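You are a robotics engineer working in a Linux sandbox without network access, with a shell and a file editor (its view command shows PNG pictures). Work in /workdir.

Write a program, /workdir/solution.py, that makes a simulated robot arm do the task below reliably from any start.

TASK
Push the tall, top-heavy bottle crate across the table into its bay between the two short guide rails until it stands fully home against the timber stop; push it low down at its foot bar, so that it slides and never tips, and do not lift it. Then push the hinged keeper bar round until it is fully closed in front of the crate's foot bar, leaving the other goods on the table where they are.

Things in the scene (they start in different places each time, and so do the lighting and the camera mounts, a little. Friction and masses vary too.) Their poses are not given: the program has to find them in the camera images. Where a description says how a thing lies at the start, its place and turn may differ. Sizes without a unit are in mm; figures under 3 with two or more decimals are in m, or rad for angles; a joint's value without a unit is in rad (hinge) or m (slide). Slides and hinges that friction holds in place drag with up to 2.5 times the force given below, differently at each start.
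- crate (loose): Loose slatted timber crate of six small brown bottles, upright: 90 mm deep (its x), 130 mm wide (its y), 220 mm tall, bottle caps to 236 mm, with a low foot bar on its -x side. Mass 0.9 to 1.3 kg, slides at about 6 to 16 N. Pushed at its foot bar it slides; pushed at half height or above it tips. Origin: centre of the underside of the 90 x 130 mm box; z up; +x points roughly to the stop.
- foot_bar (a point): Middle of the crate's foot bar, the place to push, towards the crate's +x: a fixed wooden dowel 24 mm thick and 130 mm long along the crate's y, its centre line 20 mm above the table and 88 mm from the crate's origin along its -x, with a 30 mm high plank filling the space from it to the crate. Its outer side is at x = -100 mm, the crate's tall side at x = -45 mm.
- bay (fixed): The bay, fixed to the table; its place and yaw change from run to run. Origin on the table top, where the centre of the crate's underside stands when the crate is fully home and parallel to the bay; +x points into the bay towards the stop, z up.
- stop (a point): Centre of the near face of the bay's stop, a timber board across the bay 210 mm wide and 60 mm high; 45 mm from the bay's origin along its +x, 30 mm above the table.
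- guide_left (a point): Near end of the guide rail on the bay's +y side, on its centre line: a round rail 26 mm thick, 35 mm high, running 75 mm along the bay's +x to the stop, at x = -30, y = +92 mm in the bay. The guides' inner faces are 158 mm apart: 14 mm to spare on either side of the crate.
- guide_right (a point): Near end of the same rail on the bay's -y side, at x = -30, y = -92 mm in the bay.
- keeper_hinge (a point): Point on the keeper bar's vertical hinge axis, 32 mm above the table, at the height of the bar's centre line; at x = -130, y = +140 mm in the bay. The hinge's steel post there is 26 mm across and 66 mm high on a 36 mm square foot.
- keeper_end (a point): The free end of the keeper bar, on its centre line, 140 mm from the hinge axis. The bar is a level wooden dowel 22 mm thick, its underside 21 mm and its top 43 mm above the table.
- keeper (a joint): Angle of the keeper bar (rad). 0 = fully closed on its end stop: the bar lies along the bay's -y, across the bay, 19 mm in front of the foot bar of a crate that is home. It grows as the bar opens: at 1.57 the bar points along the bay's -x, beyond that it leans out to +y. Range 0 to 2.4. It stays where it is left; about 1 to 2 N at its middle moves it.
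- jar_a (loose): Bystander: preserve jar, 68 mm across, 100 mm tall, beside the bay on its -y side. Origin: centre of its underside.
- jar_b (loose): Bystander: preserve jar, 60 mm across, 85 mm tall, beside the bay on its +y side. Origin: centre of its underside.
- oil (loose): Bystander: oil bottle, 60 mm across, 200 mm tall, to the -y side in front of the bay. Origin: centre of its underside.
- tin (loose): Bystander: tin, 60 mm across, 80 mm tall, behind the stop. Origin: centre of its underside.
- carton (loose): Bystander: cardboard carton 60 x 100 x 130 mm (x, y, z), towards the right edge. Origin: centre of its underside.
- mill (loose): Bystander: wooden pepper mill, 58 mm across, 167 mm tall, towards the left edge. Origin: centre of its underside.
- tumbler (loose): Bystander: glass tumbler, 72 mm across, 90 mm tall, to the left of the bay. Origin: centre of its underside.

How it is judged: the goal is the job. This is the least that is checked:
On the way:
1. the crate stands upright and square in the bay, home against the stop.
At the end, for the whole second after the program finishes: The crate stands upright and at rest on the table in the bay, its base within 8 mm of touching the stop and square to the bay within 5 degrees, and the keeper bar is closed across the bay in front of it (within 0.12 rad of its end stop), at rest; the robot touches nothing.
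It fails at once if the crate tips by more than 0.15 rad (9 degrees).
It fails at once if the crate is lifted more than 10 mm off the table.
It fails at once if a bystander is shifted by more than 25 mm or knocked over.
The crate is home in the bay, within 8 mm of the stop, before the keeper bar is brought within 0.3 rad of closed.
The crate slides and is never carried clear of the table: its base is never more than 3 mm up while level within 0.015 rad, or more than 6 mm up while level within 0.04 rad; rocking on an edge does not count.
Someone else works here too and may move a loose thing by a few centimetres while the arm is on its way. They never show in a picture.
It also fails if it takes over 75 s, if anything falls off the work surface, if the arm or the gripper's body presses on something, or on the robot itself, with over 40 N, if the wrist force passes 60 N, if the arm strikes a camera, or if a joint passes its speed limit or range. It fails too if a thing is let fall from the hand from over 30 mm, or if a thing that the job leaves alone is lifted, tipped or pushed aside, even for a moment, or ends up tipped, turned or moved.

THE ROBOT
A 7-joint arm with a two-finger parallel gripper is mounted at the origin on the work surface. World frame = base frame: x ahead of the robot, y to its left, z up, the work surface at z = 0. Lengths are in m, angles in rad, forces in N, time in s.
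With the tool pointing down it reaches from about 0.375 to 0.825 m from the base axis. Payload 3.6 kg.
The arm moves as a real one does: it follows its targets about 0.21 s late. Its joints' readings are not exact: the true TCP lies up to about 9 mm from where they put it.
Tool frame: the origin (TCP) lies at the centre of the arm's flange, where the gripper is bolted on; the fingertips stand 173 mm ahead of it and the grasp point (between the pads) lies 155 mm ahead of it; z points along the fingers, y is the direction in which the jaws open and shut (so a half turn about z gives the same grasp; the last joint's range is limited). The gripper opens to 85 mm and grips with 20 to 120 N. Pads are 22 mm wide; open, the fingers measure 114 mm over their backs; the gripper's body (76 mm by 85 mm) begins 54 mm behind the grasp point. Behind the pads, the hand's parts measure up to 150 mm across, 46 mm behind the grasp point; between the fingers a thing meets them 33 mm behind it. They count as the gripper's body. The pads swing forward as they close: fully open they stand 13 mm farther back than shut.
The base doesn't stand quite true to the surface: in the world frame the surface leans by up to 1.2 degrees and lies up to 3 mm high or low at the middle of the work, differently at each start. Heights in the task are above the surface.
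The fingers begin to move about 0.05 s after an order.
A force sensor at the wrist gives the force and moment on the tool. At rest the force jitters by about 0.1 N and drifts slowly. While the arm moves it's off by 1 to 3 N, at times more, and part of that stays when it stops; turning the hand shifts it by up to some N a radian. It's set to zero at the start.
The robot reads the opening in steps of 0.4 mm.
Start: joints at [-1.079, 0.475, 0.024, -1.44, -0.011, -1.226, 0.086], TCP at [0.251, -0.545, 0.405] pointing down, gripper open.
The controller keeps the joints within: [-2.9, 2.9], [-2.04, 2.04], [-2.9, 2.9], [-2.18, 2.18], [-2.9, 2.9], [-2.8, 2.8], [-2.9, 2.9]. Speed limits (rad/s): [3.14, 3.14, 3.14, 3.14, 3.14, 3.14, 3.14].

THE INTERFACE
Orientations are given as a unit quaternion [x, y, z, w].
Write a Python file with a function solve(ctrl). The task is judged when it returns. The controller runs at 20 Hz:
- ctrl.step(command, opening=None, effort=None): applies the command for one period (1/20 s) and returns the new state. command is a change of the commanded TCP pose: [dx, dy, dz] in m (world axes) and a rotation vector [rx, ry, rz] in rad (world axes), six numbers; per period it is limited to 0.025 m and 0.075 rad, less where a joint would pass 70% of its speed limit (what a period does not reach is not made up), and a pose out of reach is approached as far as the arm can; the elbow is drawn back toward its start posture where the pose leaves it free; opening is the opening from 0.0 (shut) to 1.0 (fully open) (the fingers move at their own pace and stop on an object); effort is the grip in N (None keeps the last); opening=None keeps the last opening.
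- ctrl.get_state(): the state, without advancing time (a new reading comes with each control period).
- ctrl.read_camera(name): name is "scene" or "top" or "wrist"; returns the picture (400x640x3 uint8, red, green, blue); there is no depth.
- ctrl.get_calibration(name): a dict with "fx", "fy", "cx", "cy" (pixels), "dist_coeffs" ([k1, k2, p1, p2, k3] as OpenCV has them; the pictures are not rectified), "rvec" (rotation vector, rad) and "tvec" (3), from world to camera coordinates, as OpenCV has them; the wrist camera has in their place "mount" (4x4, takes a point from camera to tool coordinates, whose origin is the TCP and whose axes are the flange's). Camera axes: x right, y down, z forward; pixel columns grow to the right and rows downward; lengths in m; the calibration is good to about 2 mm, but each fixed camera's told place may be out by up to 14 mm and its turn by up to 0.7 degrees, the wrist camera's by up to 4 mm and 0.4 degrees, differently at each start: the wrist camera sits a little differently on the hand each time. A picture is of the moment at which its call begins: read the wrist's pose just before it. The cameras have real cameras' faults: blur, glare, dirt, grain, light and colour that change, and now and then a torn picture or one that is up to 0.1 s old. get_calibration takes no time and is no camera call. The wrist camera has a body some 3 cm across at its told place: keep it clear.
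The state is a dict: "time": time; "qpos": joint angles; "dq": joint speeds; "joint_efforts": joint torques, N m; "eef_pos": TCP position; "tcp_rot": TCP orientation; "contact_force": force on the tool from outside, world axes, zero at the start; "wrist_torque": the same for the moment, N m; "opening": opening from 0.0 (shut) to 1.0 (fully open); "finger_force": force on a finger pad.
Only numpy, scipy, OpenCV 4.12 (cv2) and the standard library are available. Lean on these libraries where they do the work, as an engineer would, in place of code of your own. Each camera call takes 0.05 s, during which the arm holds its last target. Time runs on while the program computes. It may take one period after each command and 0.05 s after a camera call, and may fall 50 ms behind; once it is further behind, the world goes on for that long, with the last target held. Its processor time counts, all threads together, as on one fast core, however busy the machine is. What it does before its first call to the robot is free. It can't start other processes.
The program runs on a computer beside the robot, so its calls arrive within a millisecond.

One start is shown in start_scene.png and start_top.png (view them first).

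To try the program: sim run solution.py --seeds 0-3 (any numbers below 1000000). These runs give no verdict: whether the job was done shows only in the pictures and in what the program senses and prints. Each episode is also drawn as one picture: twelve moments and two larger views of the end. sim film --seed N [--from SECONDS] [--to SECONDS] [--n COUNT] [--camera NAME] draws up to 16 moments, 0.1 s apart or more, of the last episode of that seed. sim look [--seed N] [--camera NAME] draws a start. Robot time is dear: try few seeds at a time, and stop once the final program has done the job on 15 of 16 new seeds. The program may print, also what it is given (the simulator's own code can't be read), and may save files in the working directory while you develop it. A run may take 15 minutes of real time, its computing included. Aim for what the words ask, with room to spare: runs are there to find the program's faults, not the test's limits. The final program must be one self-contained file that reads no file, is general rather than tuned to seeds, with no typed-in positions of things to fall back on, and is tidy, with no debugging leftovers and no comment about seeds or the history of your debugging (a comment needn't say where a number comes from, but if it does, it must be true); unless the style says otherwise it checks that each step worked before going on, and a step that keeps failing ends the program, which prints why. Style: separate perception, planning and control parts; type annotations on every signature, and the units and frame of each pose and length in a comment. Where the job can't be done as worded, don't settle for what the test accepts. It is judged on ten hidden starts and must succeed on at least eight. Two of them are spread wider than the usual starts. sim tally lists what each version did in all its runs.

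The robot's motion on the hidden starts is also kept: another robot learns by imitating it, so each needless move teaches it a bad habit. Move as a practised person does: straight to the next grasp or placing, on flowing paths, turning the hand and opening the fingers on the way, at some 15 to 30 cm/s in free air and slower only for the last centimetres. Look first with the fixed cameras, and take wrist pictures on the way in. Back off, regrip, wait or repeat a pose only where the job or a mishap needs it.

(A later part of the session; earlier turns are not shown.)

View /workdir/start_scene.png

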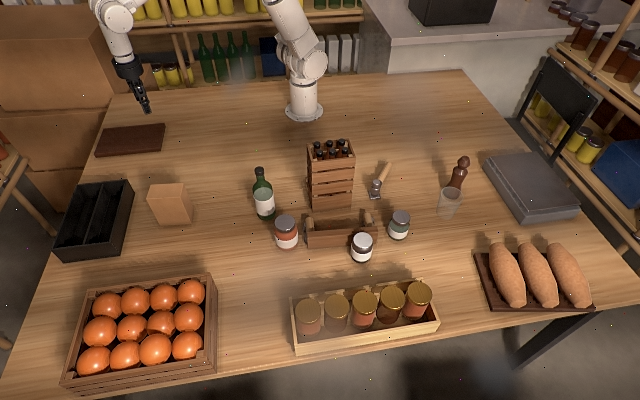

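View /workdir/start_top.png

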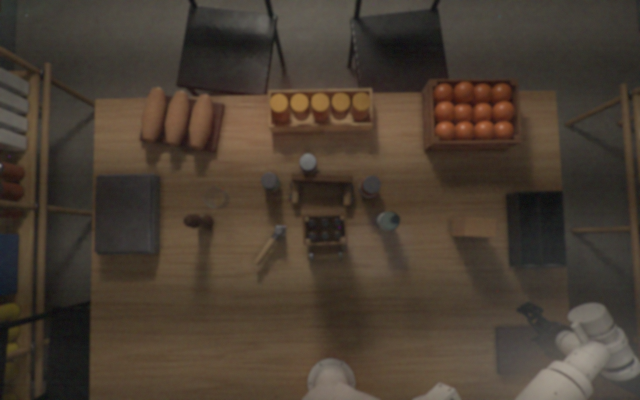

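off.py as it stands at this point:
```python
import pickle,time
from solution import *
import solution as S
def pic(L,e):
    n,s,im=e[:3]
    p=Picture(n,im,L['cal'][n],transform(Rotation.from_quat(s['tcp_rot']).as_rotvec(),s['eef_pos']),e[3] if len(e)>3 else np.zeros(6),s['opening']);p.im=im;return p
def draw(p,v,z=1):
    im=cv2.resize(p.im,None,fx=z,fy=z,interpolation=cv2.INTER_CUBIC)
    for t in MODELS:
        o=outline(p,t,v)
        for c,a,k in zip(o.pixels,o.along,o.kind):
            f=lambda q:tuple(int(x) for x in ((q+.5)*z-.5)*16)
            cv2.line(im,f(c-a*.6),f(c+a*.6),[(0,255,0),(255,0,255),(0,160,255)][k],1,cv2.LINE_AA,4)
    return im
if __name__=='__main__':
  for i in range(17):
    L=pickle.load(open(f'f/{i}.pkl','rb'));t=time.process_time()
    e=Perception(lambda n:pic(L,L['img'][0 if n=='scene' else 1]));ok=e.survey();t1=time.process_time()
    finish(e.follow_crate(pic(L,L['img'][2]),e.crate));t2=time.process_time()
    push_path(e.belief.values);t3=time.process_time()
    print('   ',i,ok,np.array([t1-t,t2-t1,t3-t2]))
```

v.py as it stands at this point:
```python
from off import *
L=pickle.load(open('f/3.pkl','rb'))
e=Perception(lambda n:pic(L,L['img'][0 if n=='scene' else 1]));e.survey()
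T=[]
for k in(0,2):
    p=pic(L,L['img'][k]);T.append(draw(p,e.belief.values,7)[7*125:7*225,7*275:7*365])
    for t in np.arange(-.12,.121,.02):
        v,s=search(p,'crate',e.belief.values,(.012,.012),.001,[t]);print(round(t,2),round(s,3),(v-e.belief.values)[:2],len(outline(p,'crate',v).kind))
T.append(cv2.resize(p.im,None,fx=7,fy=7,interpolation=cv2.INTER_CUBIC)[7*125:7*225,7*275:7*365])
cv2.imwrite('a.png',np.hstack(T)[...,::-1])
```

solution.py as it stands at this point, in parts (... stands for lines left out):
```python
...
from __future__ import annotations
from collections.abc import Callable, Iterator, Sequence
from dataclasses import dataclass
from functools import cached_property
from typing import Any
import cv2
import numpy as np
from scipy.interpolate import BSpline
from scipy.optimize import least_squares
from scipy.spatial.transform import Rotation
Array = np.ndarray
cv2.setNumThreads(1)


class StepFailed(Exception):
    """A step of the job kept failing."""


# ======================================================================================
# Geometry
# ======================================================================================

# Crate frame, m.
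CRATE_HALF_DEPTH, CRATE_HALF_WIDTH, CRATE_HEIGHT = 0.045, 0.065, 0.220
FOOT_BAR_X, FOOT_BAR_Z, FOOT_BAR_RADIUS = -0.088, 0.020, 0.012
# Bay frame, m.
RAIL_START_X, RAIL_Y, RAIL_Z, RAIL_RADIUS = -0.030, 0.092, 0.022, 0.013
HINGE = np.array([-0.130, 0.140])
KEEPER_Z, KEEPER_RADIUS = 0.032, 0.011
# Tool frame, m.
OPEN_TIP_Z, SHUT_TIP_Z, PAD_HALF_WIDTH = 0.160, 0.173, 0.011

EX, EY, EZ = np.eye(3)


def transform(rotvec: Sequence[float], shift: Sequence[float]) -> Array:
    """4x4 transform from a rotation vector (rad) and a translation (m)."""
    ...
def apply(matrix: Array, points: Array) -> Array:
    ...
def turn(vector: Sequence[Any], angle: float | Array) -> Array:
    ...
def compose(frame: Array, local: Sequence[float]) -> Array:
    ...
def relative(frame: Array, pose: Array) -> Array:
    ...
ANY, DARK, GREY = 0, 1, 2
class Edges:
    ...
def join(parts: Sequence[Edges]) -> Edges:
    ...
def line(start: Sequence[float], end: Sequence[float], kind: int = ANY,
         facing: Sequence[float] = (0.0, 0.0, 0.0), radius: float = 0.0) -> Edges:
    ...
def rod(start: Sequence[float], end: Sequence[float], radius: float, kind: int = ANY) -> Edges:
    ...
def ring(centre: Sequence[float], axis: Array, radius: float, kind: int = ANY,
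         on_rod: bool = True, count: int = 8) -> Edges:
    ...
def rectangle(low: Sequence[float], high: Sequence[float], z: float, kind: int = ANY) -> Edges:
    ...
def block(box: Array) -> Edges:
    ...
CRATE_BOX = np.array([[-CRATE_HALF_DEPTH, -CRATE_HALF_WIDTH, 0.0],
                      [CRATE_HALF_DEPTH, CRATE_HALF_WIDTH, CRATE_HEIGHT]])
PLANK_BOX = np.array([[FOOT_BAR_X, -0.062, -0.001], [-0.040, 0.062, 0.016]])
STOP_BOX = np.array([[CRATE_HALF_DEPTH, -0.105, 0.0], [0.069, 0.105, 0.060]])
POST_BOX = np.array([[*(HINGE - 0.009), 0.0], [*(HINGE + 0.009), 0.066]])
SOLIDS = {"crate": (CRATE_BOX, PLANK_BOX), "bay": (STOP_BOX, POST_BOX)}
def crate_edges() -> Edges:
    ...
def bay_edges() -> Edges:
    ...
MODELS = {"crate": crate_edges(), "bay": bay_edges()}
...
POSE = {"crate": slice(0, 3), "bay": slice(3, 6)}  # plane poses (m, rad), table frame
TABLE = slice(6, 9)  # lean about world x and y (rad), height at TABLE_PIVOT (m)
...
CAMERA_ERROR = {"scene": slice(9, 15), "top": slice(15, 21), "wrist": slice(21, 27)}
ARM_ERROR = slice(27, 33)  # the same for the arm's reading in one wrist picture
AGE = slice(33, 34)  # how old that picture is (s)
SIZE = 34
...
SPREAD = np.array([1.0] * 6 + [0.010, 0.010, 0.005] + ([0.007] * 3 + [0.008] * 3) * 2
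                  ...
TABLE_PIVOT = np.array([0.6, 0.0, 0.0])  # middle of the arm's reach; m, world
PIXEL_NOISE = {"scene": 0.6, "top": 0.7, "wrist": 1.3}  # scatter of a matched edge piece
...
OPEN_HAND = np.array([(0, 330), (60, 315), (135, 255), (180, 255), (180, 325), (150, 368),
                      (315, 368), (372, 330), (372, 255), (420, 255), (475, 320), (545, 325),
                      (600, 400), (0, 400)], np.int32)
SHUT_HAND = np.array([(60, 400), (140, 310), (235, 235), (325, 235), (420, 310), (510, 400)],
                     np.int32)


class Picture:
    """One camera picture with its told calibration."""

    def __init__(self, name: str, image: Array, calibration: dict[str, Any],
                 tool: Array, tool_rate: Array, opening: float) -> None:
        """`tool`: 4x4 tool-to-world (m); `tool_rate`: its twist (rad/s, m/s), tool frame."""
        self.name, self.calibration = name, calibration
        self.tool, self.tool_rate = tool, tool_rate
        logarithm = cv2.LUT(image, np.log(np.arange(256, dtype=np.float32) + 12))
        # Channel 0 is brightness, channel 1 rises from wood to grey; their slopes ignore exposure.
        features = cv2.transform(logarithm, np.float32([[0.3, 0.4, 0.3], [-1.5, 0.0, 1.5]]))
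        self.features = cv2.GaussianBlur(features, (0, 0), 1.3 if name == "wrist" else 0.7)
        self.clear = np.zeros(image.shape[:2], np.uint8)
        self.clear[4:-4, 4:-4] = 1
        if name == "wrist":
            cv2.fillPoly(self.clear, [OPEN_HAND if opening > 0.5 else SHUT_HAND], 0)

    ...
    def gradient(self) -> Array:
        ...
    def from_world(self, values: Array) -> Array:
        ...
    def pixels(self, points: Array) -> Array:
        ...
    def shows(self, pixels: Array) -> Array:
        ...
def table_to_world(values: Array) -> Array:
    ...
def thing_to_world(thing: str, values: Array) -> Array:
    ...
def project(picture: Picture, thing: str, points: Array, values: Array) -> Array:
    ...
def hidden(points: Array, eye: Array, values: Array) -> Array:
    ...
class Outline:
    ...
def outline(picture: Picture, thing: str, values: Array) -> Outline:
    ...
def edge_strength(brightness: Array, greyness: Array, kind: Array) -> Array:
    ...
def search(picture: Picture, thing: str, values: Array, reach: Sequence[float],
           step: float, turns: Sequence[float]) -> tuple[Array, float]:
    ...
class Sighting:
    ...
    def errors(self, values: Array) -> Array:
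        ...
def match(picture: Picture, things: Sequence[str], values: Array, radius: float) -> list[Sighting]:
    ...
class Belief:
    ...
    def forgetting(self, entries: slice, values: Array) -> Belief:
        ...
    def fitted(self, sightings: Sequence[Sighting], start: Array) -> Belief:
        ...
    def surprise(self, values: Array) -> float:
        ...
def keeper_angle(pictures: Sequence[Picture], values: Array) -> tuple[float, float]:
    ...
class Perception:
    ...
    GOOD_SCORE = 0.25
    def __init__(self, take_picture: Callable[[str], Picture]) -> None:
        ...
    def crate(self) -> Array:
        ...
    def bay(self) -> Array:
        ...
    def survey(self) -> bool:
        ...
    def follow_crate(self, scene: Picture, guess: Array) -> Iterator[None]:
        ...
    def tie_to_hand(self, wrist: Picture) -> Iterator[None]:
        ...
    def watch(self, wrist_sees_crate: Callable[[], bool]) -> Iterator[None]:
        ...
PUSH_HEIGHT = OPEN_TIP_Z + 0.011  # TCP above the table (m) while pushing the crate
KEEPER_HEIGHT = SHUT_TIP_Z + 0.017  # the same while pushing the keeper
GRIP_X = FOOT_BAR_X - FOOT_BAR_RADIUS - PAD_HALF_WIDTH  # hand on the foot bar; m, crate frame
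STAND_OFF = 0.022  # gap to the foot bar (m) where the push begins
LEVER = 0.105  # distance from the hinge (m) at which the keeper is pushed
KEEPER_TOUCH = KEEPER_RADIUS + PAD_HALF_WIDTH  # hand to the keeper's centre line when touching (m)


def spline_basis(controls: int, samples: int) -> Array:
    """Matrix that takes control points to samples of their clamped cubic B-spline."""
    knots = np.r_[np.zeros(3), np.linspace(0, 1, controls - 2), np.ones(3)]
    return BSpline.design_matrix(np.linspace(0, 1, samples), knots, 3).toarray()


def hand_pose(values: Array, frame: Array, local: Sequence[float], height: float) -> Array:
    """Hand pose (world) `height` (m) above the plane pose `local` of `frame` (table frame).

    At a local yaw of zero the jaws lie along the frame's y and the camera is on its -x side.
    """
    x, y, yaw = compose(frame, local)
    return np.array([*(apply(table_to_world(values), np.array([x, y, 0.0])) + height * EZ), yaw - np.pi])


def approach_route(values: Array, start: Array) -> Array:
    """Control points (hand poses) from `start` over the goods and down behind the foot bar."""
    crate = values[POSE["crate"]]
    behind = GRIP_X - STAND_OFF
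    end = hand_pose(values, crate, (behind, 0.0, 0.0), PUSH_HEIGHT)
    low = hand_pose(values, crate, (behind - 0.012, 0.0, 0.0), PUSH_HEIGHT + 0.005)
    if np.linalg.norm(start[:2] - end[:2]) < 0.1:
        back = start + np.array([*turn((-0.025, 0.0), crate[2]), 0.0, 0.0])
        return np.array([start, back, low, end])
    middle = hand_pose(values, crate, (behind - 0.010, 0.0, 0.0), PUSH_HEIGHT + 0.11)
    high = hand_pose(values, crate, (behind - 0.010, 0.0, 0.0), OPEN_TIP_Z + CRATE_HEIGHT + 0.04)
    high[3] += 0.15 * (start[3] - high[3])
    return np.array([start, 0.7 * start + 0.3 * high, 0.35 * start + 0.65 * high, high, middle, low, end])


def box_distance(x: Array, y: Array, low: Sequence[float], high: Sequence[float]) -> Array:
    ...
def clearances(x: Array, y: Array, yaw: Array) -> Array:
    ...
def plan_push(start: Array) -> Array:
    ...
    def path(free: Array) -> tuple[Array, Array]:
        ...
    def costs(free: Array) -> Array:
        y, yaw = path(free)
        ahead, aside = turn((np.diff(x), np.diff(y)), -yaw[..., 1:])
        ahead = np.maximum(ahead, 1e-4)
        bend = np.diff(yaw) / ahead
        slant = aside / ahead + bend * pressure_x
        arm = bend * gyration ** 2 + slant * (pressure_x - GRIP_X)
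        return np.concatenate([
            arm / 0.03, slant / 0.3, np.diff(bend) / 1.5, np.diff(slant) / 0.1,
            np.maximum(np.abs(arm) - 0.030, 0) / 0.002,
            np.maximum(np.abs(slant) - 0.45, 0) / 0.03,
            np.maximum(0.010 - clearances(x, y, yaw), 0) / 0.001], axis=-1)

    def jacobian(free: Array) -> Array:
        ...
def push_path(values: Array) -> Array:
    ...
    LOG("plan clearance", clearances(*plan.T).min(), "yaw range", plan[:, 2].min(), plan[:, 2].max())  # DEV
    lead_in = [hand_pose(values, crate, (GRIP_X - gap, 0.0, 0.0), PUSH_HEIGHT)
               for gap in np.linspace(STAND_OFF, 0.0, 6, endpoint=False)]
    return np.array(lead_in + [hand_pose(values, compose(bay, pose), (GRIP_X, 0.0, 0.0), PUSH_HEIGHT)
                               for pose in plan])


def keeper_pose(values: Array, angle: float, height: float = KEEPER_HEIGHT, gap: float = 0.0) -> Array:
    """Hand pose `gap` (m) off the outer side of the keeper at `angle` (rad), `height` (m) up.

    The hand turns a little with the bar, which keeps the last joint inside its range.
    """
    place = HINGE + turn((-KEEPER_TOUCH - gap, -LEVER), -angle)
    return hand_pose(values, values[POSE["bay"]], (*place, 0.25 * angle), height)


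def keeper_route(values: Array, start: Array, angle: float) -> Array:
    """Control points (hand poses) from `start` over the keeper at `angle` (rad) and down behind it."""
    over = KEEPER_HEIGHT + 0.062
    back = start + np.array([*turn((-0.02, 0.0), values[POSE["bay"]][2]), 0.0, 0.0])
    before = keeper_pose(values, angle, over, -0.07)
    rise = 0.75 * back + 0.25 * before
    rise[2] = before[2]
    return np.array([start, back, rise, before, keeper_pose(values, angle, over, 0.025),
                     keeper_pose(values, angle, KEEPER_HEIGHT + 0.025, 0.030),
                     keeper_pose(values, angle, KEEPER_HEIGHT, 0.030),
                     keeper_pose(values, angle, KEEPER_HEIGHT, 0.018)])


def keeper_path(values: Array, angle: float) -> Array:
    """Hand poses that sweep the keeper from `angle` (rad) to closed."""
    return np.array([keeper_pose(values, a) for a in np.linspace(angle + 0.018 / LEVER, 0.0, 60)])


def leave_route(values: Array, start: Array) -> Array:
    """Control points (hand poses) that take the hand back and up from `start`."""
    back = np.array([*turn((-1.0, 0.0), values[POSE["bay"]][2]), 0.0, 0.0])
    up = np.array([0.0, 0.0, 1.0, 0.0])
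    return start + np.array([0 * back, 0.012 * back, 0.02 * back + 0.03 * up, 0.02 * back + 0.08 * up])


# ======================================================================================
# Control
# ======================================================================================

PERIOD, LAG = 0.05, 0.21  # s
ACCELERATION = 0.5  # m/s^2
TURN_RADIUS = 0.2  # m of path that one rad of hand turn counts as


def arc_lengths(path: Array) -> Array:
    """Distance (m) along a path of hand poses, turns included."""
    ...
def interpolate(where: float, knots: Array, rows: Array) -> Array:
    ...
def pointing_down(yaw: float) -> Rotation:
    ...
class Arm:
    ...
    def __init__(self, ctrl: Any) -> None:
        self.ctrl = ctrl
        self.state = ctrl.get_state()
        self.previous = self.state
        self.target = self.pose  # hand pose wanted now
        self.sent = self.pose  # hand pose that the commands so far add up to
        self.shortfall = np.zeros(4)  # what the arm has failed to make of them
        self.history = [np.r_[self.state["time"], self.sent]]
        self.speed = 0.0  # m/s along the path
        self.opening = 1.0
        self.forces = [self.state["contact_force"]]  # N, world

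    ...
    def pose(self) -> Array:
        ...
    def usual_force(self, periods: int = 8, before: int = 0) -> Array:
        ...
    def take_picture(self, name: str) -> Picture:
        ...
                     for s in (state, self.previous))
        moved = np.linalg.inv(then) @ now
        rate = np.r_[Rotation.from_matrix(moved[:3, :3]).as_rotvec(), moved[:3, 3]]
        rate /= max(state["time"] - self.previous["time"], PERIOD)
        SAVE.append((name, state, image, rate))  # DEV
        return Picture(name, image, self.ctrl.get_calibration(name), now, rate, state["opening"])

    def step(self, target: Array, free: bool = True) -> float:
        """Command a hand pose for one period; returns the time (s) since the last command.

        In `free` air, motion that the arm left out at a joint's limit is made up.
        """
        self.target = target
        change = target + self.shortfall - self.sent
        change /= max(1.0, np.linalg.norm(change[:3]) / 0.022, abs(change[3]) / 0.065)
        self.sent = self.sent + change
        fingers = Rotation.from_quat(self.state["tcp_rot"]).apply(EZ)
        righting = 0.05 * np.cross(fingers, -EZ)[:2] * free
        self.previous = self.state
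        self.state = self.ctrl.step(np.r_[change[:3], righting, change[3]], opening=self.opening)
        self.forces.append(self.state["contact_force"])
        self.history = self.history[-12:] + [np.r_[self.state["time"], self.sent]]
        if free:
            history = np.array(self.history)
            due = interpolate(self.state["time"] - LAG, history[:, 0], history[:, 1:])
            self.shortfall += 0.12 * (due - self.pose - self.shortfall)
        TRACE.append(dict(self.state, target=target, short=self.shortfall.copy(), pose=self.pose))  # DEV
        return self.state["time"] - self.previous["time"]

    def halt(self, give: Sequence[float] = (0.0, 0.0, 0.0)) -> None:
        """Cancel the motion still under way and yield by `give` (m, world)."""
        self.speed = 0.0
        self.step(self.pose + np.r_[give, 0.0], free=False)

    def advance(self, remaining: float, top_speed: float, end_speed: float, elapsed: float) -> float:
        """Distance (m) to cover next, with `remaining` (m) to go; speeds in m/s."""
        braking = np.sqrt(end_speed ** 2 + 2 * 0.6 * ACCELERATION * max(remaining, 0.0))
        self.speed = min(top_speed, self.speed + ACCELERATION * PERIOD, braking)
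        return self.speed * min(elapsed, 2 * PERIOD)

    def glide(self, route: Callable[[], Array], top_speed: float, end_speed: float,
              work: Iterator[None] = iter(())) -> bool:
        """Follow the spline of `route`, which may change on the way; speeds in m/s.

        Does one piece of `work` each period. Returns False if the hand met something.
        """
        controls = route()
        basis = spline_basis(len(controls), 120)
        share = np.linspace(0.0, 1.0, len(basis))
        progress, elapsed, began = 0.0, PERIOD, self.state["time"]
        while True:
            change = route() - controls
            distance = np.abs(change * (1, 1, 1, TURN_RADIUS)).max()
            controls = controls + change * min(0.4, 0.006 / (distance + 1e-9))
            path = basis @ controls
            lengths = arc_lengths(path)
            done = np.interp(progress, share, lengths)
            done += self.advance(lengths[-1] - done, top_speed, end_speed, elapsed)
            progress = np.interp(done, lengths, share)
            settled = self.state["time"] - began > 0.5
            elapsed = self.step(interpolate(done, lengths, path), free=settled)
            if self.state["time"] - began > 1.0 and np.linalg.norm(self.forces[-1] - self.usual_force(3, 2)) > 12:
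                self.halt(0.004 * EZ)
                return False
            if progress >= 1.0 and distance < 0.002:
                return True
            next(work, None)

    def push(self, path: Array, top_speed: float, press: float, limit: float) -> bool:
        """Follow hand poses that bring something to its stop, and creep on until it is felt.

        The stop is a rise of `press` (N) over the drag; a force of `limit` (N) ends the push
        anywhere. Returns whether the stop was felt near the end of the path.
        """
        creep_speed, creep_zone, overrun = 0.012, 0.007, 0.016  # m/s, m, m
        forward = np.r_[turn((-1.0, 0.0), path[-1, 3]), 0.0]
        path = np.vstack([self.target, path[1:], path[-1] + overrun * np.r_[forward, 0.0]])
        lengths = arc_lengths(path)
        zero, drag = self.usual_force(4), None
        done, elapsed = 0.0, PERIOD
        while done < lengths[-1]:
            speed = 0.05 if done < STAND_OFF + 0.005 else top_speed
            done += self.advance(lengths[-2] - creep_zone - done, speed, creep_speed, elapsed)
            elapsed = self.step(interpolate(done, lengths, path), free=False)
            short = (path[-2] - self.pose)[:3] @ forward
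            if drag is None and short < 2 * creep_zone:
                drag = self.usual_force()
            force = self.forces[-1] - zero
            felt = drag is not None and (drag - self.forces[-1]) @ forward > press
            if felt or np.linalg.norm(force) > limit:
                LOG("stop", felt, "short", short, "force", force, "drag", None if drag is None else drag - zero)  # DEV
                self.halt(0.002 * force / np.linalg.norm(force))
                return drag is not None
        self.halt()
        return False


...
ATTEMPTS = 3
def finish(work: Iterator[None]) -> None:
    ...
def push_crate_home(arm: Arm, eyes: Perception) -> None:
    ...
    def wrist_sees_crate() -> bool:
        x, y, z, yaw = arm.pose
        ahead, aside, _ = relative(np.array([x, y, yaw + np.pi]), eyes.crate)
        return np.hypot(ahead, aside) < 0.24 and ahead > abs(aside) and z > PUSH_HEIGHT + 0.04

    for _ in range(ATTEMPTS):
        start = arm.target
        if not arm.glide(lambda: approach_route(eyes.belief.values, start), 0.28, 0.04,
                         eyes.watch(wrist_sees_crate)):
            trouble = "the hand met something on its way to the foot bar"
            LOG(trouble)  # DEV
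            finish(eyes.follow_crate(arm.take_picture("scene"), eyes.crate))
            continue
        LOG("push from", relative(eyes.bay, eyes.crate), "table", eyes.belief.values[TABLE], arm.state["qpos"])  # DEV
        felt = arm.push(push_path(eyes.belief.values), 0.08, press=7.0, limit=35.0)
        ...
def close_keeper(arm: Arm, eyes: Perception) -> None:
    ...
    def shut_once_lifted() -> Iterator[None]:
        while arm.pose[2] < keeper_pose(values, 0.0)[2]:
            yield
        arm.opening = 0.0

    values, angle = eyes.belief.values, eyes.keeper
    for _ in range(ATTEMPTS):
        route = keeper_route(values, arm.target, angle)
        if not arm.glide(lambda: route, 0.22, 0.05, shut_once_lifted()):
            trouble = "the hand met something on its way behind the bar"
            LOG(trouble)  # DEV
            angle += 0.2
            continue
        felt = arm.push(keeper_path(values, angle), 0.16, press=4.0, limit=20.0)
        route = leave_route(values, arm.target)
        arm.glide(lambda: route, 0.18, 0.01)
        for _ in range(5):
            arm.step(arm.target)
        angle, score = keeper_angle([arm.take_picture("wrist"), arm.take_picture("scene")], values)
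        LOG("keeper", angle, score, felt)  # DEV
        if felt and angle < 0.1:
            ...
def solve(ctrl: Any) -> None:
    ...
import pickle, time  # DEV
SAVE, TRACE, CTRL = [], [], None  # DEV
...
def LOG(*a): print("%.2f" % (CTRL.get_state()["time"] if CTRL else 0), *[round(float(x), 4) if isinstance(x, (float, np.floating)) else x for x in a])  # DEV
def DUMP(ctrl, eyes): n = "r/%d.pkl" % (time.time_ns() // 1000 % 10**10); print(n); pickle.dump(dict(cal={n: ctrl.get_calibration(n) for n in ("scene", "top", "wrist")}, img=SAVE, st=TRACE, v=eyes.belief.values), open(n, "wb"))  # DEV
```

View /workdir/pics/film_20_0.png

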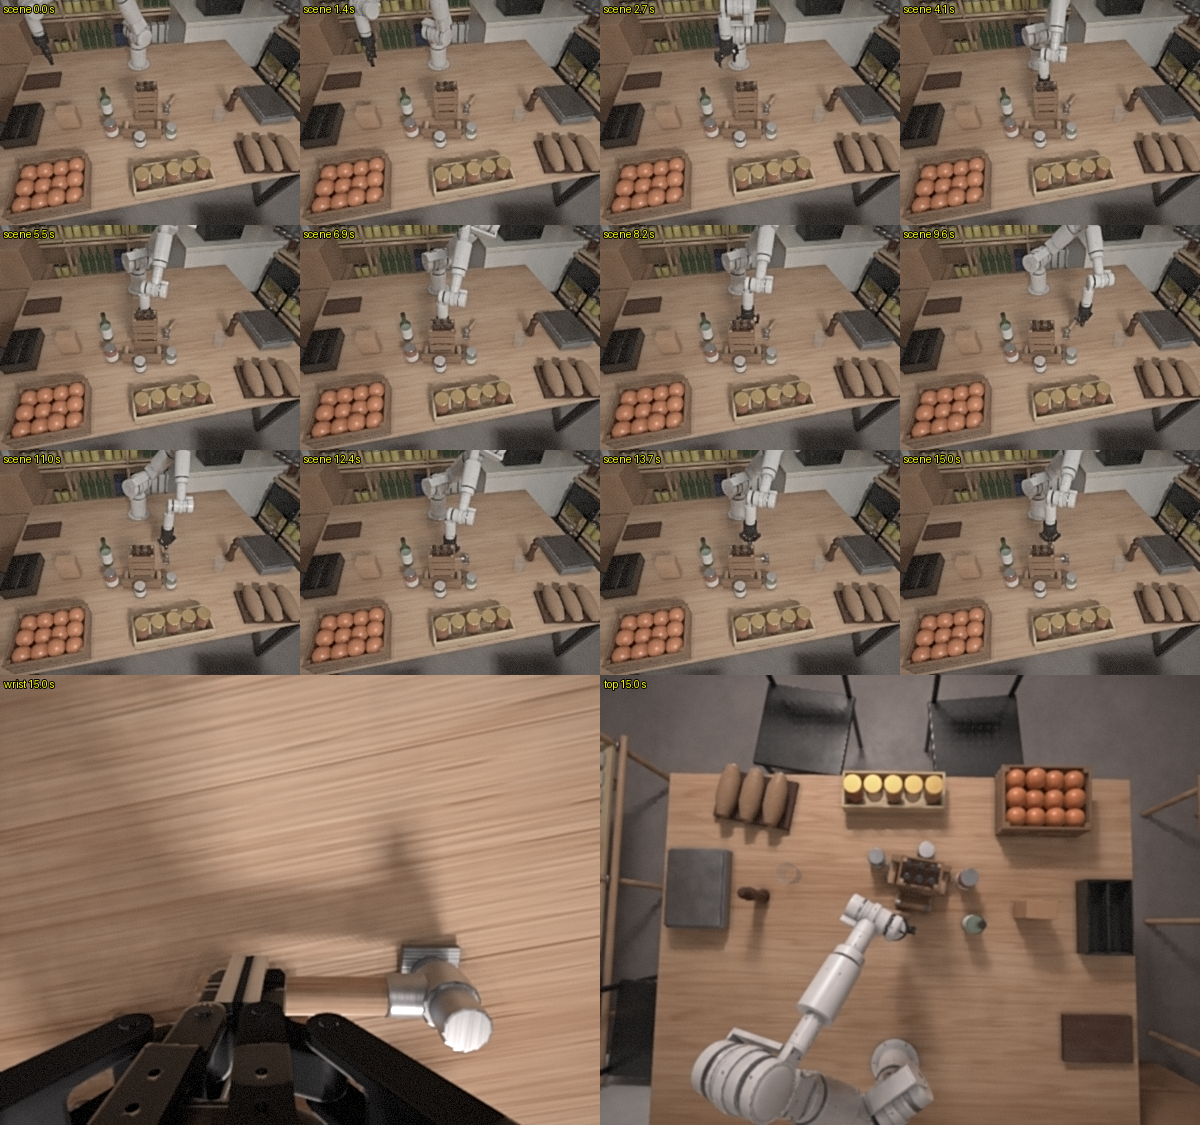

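```bash
cd /workdir; export OPENBLAS_NUM_THREADS=1; cat > v.py <<'E'
from off import *
T=[]
for i in range(1,17):
    L=pickle.load(open(f'f/{i}.pkl','rb'))
    e=Perception(lambda n:pic(L,L['img'][0 if n=='scene' else 1]));e.survey();v=e.belief.values
    p=pic(L,L['img'][1]);im=cv2.resize(p.im,None,fx=1.4,fy=1.4)
    st=hand_pose(v,e.bay,(GRIP_X,0,0),PUSH_HEIGHT)
    P=np.vstack([spline_basis(8,40)@keeper_route(v,st,e.keeper),keeper_path(v,e.keeper)])
    for h in P[::6]:
        c=np.array([[*(h[:2]+turn(q,h[3])),.1] for q in((-.04,-.065),(.04,-.065),(.085,0),(.04,.065),(-.04,.065))])
        cv2.polylines(im,[(p.pixels(apply(p.from_world(v),c))*1.4).astype('i4')],True,(0,255,0))
    T.append(im[170:460,130:600])
cv2.imwrite('a.png',np.vstack([np.hstack(T[j:j+4]) for j in range(0,16,4)])[...,::-1])
B=pickle.load(open('d/p1.pkl','rb'));st=B['st'][:200]
t=np.array([s['time'] for s in st]);k=np.round((t-t[0])/.05).astype(int)
c=np.zeros((k[-1]+1,3));c[k]=[s['cmd'][:3] for s in st]
p=np.array([s['eef_pos'] for s in st]);ok=np.where((np.diff(k)==1)&(k[1:]>14))[0]
A=np.stack([c[k[ok+1]-j].ravel() for j in range(14)],1);y=(p[ok+1]-p[ok]).ravel()
from scipy.optimize import nnls
w=nnls(A,y)[0];print(w,w.sum(),w@np.arange(14))
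E
python3 v.py | tail -1
```

View /workdir/a.png

```text
[0.    0.    0.23  0.298 0.006 0.182 0.282 0.    0.    0.    0.    0.    0.    0.   ] 0.9989793234132647 3.9845919801353045
```

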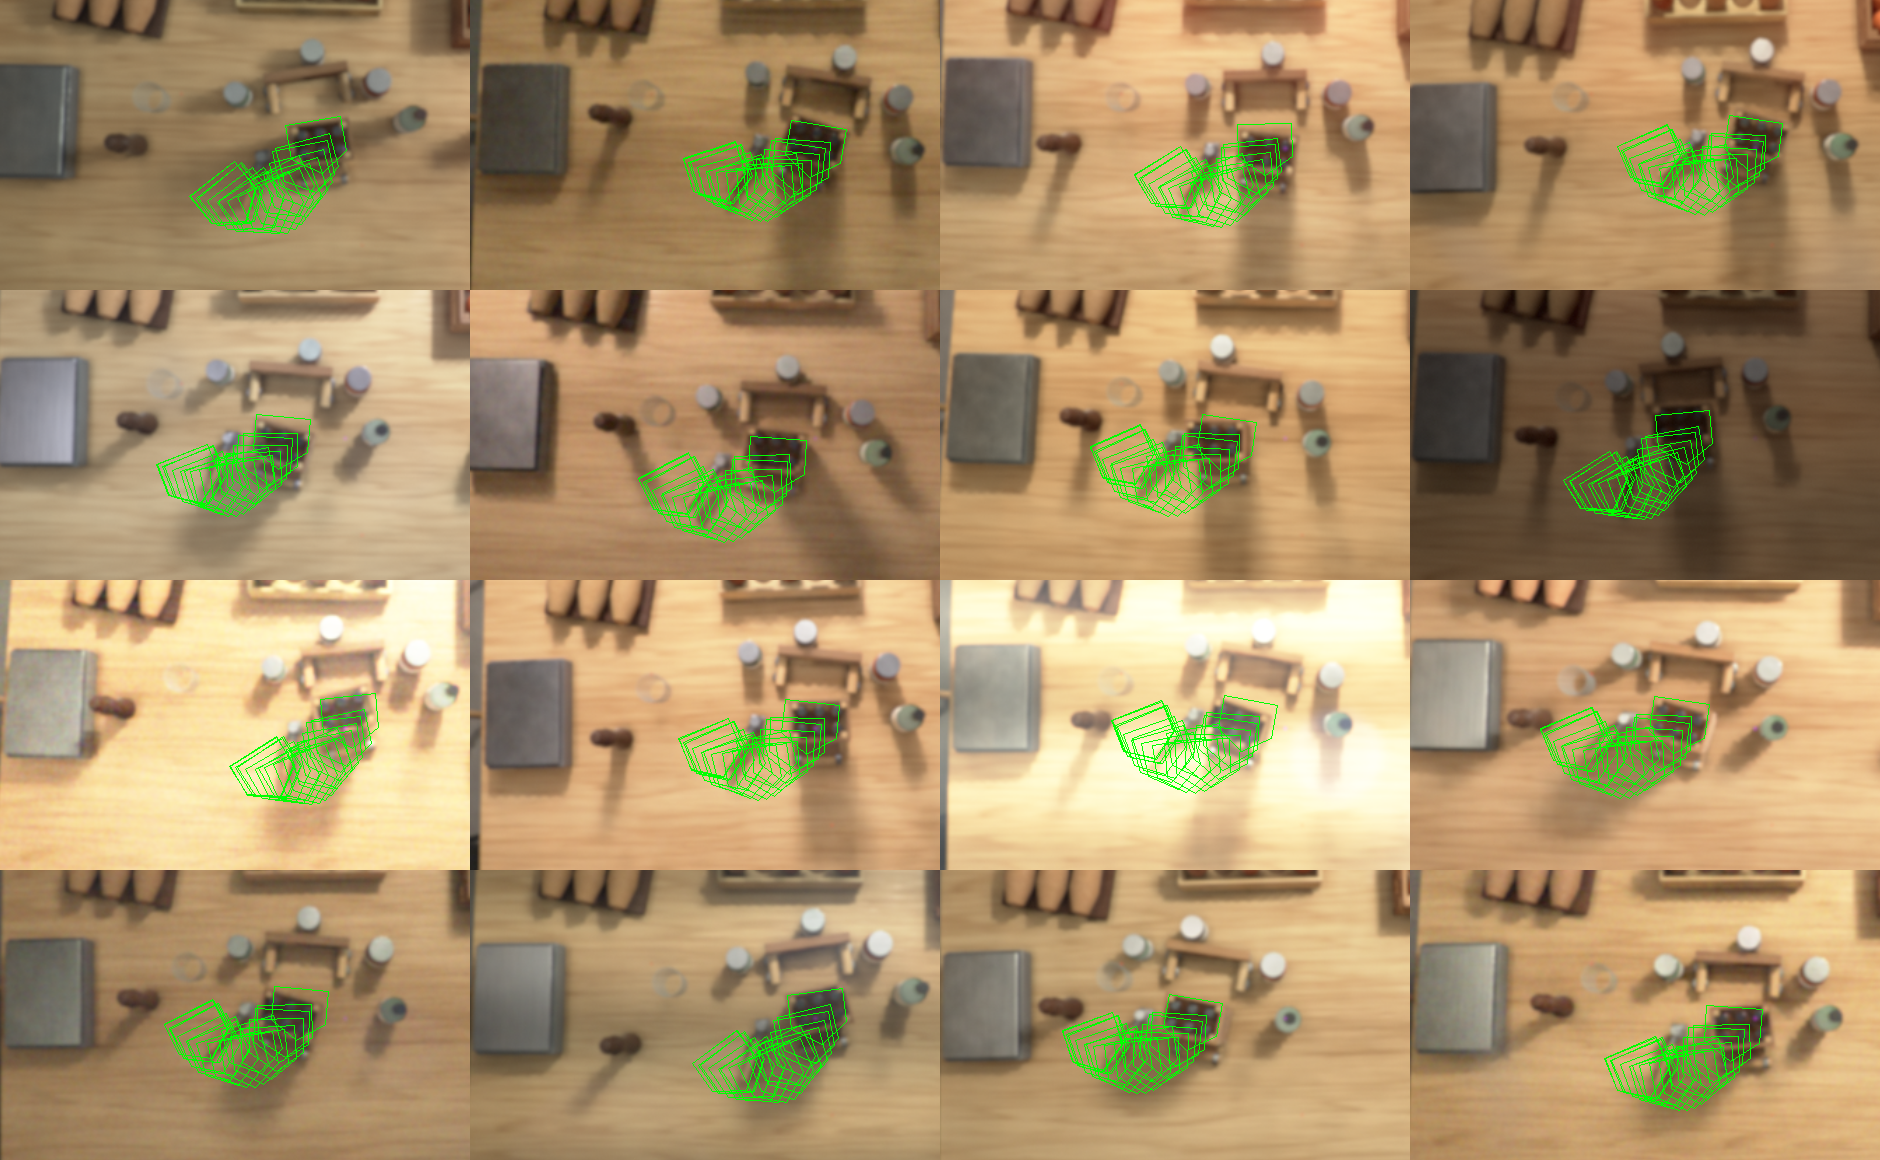

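```bash
cd /workdir; export OPENBLAS_NUM_THREADS=1; cat > ed.py <<'E'
import re
s=open('solution.py').read()
def rep(a,b):
    global s
    assert s.count(a)==1,(s.count(a),a); s=s.replace(a,b)
def between(a,b,new):
    global s
    i=s.index(a);j=s.index(b,i);s=s[:i]+new+s[j:]
E
cat > e1.py <<'E'
exec(open('ed.py').read())
rep("logarithm = cv2.LUT(image, np.log(np.arange(256, dtype=np.float32) + 12))",
"floor = FLOOR * np.mean(cv2.mean(image)[:3]) + 5  # keeps grain in the shadows small\n        logarithm = cv2.LUT(image, np.log(np.arange(256) + floor).astype(np.float32))")
rep("class Picture:","FLOOR = 0.4\n\nclass Picture:")
rep("OPEN_TIP_Z, SHUT_TIP_Z, PAD_HALF_WIDTH = 0.160, 0.173, 0.011","OPEN_TIP_Z, SHUT_TIP_Z = 0.160, 0.173\nPAD_HALF_WIDTH, FINGER_THICKNESS = 0.011, 0.012")
between("LEVER =","\n\ndef spline_basis",'''LEVER = 0.085  # distance from the hinge (m) at which the keeper is pushed
KEEPER_YAW = 1.3  # rad, bay frame: turns the hand's slim side to the goods beside the keeper
KEEPER_GAP = 0.016  # gap to the keeper (m) where its sweep begins
''')
between("def keeper_pose","def leave_route",'''def keeper_pose(values: Array, angle: float, height: float = KEEPER_HEIGHT, gap: float = 0.0) -> Array:
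    """Hand pose with the shut fingers `gap` (m) off the outer side of the keeper at `angle` (rad).

    `height` (m) is the TCP's above the table.
    """
    facing = KEEPER_YAW + angle
    touch = KEEPER_RADIUS + np.hypot(PAD_HALF_WIDTH * np.cos(facing), FINGER_THICKNESS * np.sin(facing))
    place = HINGE + turn((-touch - gap, -LEVER), -angle)
    return hand_pose(values, values[POSE["bay"]], (*place, KEEPER_YAW), height)


def keeper_route(values: Array, start: Array, angle: float) -> Array:
    """Control points (hand poses) from `start` to the outer side of the keeper at `angle` (rad)."""
    over = KEEPER_HEIGHT + 0.060
    descent = [keeper_pose(values, angle, over, KEEPER_GAP + 0.004),
               keeper_pose(values, angle, KEEPER_HEIGHT + 0.030, KEEPER_GAP + 0.008),
               keeper_pose(values, angle, KEEPER_HEIGHT, KEEPER_GAP + 0.008),
               keeper_pose(values, angle, KEEPER_HEIGHT, KEEPER_GAP)]
    if abs(start[3] - descent[0][3]) < 0.5:  # a second try: the hand is turned and close by
        return np.array([start, (*start[:2], descent[0][2], start[3]), *descent])
    back = start + np.array([*turn((-0.025, 0.0), values[POSE["bay"]][2]), 0.0, 0.0])
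    before = keeper_pose(values, angle, over, -0.07)
    before[3] -= 0.4
    rise = back + (before - back) * (0.3, 0.3, 0.9, 0.2)
    return np.array([start, back, rise, before, *descent])


def keeper_path(values: Array, angle: float) -> Array:
    """Hand poses that close the gap to the keeper at `angle` (rad) and sweep it shut."""
    gaps = np.interp(np.arange(60), (0, 8), (KEEPER_GAP, 0.0))
    return np.array([keeper_pose(values, swept, gap=gap)
                     for swept, gap in zip(np.linspace(angle, 0.0, 60), gaps)])


''')
rep("    high[3] += 0.15 * (start[3] - high[3])\n    return np.array([start, 0.7 * start + 0.3 * high, 0.35 * start + 0.65 * high, high, middle, low, end])",
"    level = [start + (high - start) * share for share in ((0.3, 0.3, 0.3, 0.35), (0.65, 0.65, 0.65, 0.8))]\n    return np.array([start, *level, high, middle, low, end])")
rep('''            arm / 0.03, slant / 0.3, np.diff(bend) / 1.5, np.diff(slant) / 0.1,
            np.maximum(np.abs(arm) - 0.030, 0) / 0.002,
            np.maximum(np.abs(slant) - 0.45, 0) / 0.03,
            np.maximum(0.010 - clearances(x, y, yaw), 0) / 0.001], axis=-1)''',
'''            arm / 0.03, slant / 0.2, bend / 3.0, np.diff(bend) / 1.0, np.diff(slant) / 0.1,
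            np.maximum(np.abs(arm) - 0.036, 0) / 0.001,
            np.maximum(np.abs(slant) - 0.45, 0) / 0.03,
            np.maximum(0.010 - gaps, 0) / 0.002,
            np.maximum(0.004 - gaps, 0) / 0.0004], axis=-1)''')
rep("        return np.concatenate([\n            arm /","        gaps = clearances(x, y, yaw)\n        return np.concatenate([\n            arm /")
rep("PERIOD, LAG = 0.05, 0.21  # s","PERIOD = 0.05  # s\nLAGS = PERIOD * np.arange(2, 7)  # the arm's pose is the mean of its targets this long ago (s)")
between("    def step(self, target","    def advance",'''    def step(self, target: Array, make_up: bool = True) -> float:
        """Command a hand pose for one period; returns the time (s) since the last command.

        At a joint's limit the arm leaves part of a command out; `make_up` feeds that back.
        """
        self.target = target
        change = target + self.shortfall - self.sent
        change /= max(1.0, np.linalg.norm(change[:3]) / 0.022, abs(change[3]) / 0.065)
        self.sent = self.sent + change
        fingers = Rotation.from_quat(self.state["tcp_rot"]).apply(EZ)
        righting = 0.06 * np.cross(fingers, -EZ)[:2] * make_up
        self.previous = self.state
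        self.state = self.ctrl.step(np.r_[change[:3], righting, change[3]], opening=self.opening)
        now = self.state["time"]
        self.forces.append(self.state["contact_force"])
        self.history = np.vstack([self.history[-12:], np.r_[now, self.sent]])
        if make_up:
            rows = np.searchsorted(self.history[1:, 0], now - LAGS + PERIOD / 2)
            self.shortfall += 0.2 * (self.history[rows, 1:].mean(axis=0) - self.pose - self.shortfall)
        TRACE.append(dict(self.state, target=target, short=self.shortfall.copy(), pose=self.pose))  # DEV
        return now - self.previous["time"]

    def halt(self, give: Sequence[float] = (0.0, 0.0, 0.0)) -> None:
        """Cancel the motion still under way and yield by `give` (m, world)."""
        self.speed = 0.0
        self.step(self.pose + np.r_[give, 0.0], make_up=False)

''')
rep("self.history = [np.r_[self.state[\"time\"], self.sent]]","self.history = np.r_[self.state[\"time\"], self.sent][None]  # rows of time (s) and `sent`")
rep('''            settled = self.state["time"] - began > 0.5
            elapsed = self.step(interpolate(done, lengths, path), free=settled)
            if self.state["time"] - began > 1.0 and np.linalg.norm(self.forces[-1] - self.usual_force(3, 2)) > 12:''',
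'''            free = self.state["time"] - began > 0.5  # by now the hand has left what it pressed on
            elapsed = self.step(interpolate(done, lengths, path), make_up=free)
            if free and np.linalg.norm(self.forces[-1] - self.usual_force(3, 2)) > 12:''')
between("    def push(self","# ======================================================================================\n# The job",'''    def push(self, path: Array, forward: Array, top_speed: float, press: float) -> bool:
        """Follow hand poses that bring something to its stop, and creep on until that is felt.

        `forward` is the direction (world) into the stop, which shows as a rise of `press` (N)
        over the drag. A jam ends the push early. Returns whether the stop was felt.
        """
        creep_speed, creep_zone, overrun = 0.014, 0.006, 0.016  # m/s, m, m
        path = np.vstack([self.target, path[1:], path[-1] + overrun * np.r_[forward, 0.0]])
        lengths = arc_lengths(path)
        zero, drag = self.usual_force(4), None
        done, elapsed = 0.0, PERIOD
        while done < lengths[-1]:
            done += self.advance(lengths[-2] - creep_zone - done, top_speed, creep_speed, elapsed)
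            elapsed = self.step(interpolate(done, lengths, path), make_up=drag is None)
            if DEVLOOK and press > 5 and drag is None and len(self.forces) % 6 == 0: self.take_picture("scene")  # DEV
            force = self.forces[-1]
            if drag is None and np.linalg.norm((path[-2] - self.pose)[:2]) < 0.014:
                drag = self.usual_force()
            felt = drag is not None and (drag - force) @ forward > press
            sliding = done > STAND_OFF + 0.035
            jammed = np.linalg.norm(force - zero) > 28 or (
                sliding and np.linalg.norm(force - self.usual_force(4, 2)) > 12)
            if felt or jammed:
                LOG("stop", felt, "short", (path[-2] - self.pose)[:3] @ forward, "force", force - zero, "drag", None if drag is None else drag - zero)  # DEV
                self.halt(0.002 * (force - zero) / np.linalg.norm(force - zero))
                return drag is not None
        self.halt()
        return False


''')
rep("push_path(eyes.belief.values), 0.08, press=7.0, limit=35.0)","push_path(eyes.belief.values), into_bay(eyes.bay), 0.06, press=7.0)")
rep("keeper_path(values, angle), 0.16, press=4.0, limit=20.0)","keeper_path(values, angle), into_bay(eyes.bay), 0.15, press=4.0)")
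rep("def approach_route",'''def into_bay(bay: Array) -> Array:
    """Unit vector (world) along the +x of a bay at this plane pose."""
    return np.array([np.cos(bay[2]), np.sin(bay[2]), 0.0])


def approach_route''')
rep("angle < 0.1:","angle < 0.2:")
rep("angle += 0.2","angle = min(angle + 0.2, 2.4)")
rep("for _ in range(5):\n            arm.step","for _ in range(4):\n            arm.step")
rep("""        felt = arm.push(push_path""","""        if DEVTOUCH: TOUCH(arm)  # DEV
        felt = arm.push(push_path""")
s+='''DEVLOOK = DEVTOUCH = True  # DEV
def TOUCH(arm):  # DEV
    p = arm.target.copy()  # DEV
    for i in range(10): arm.step(p)  # DEV
    f = arm.usual_force(4); z0 = arm.pose[2]; LOG("settled err", (arm.pose - p) * 1000)  # DEV
    for i in range(70):  # DEV
        arm.step(p - [0, 0, i * .0004, 0], False)  # DEV
        if arm.forces[-1][2] - f[2] > 2.5: break  # DEV
    LOG("TOUCH tip height mm", (p[2] - arm.pose[2]) * 1000)  # DEV
    for i in range(12): arm.step(p, False)  # DEV
'''
open('solution.py','w').write(s)
E
python3 e1.py; cat > ev.py <<'E'
from off import *
import sys
S.LOG=lambda *a:None
for fl in (0.1,.25,.4,.7):
  S.FLOOR=fl;D=[];SC=[];K=[]
  for i in range(17):
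    L=pickle.load(open(f'f/{i}.pkl','rb'))
    e=Perception(lambda n:pic(L,L['img'][0 if n=='scene' else 1]));ok=e.survey();v=e.belief.values
    e2=Perception(lambda n:pic(L,L['img'][2 if n=='scene' else 3]));e2.survey()
    p=pic(L,L['img'][2]);f,sc=search(p,'crate',v+np.r_[.011,.013,.07,np.zeros(31)],(.07,.07),.004,np.linspace(-.35,.35,15))
    b=pr=e.belief.forgetting(POSE['crate'],f)
    for r in(2,1.5):b=pr.fitted(match(p,['crate'],b.values,r),b.values)
    D.append(np.r_[b.values[:3]-v[:3],relative(e.bay,e.crate)-relative(e2.bay,e2.crate),e.keeper-e2.keeper]);SC.append([sc,ok])
  D=np.abs(D)*1000;print(fl,'mean',D.mean(0).round(1),'max',D.max(0).round(1),np.min(SC,0),np.mean(SC,0))
E
python3 ev.py
```

```text
0.1 mean [ 0.5  0.4 10.4  0.3  0.2  2.1  1.8] max [ 1.6  2.9 66.2  0.6  0.8  7.2 15. ] [0.327 1.   ] [0.405 1.   ]
0.25 mean [ 0.5  0.4 10.1  0.2  0.1  2.5  0.9] max [ 1.2  4.2 88.6  0.7  0.6  6.9 15. ] [0.331 1.   ] [0.396 1.   ]
0.4 mean [0.5 0.2 4.5 0.2 0.2 2.7 2.6] max [ 0.8  0.5 20.2  0.7  0.6  7.5 15. ] [0.343 1.   ] [0.383 1.   ]
0.7 mean [0.4 0.2 5.4 0.2 0.2 2.3 4.4] max [ 0.5  0.4 19.1  0.7  0.6  7.5 15. ] [0.309 1.   ] [0.355 1.   ]
```

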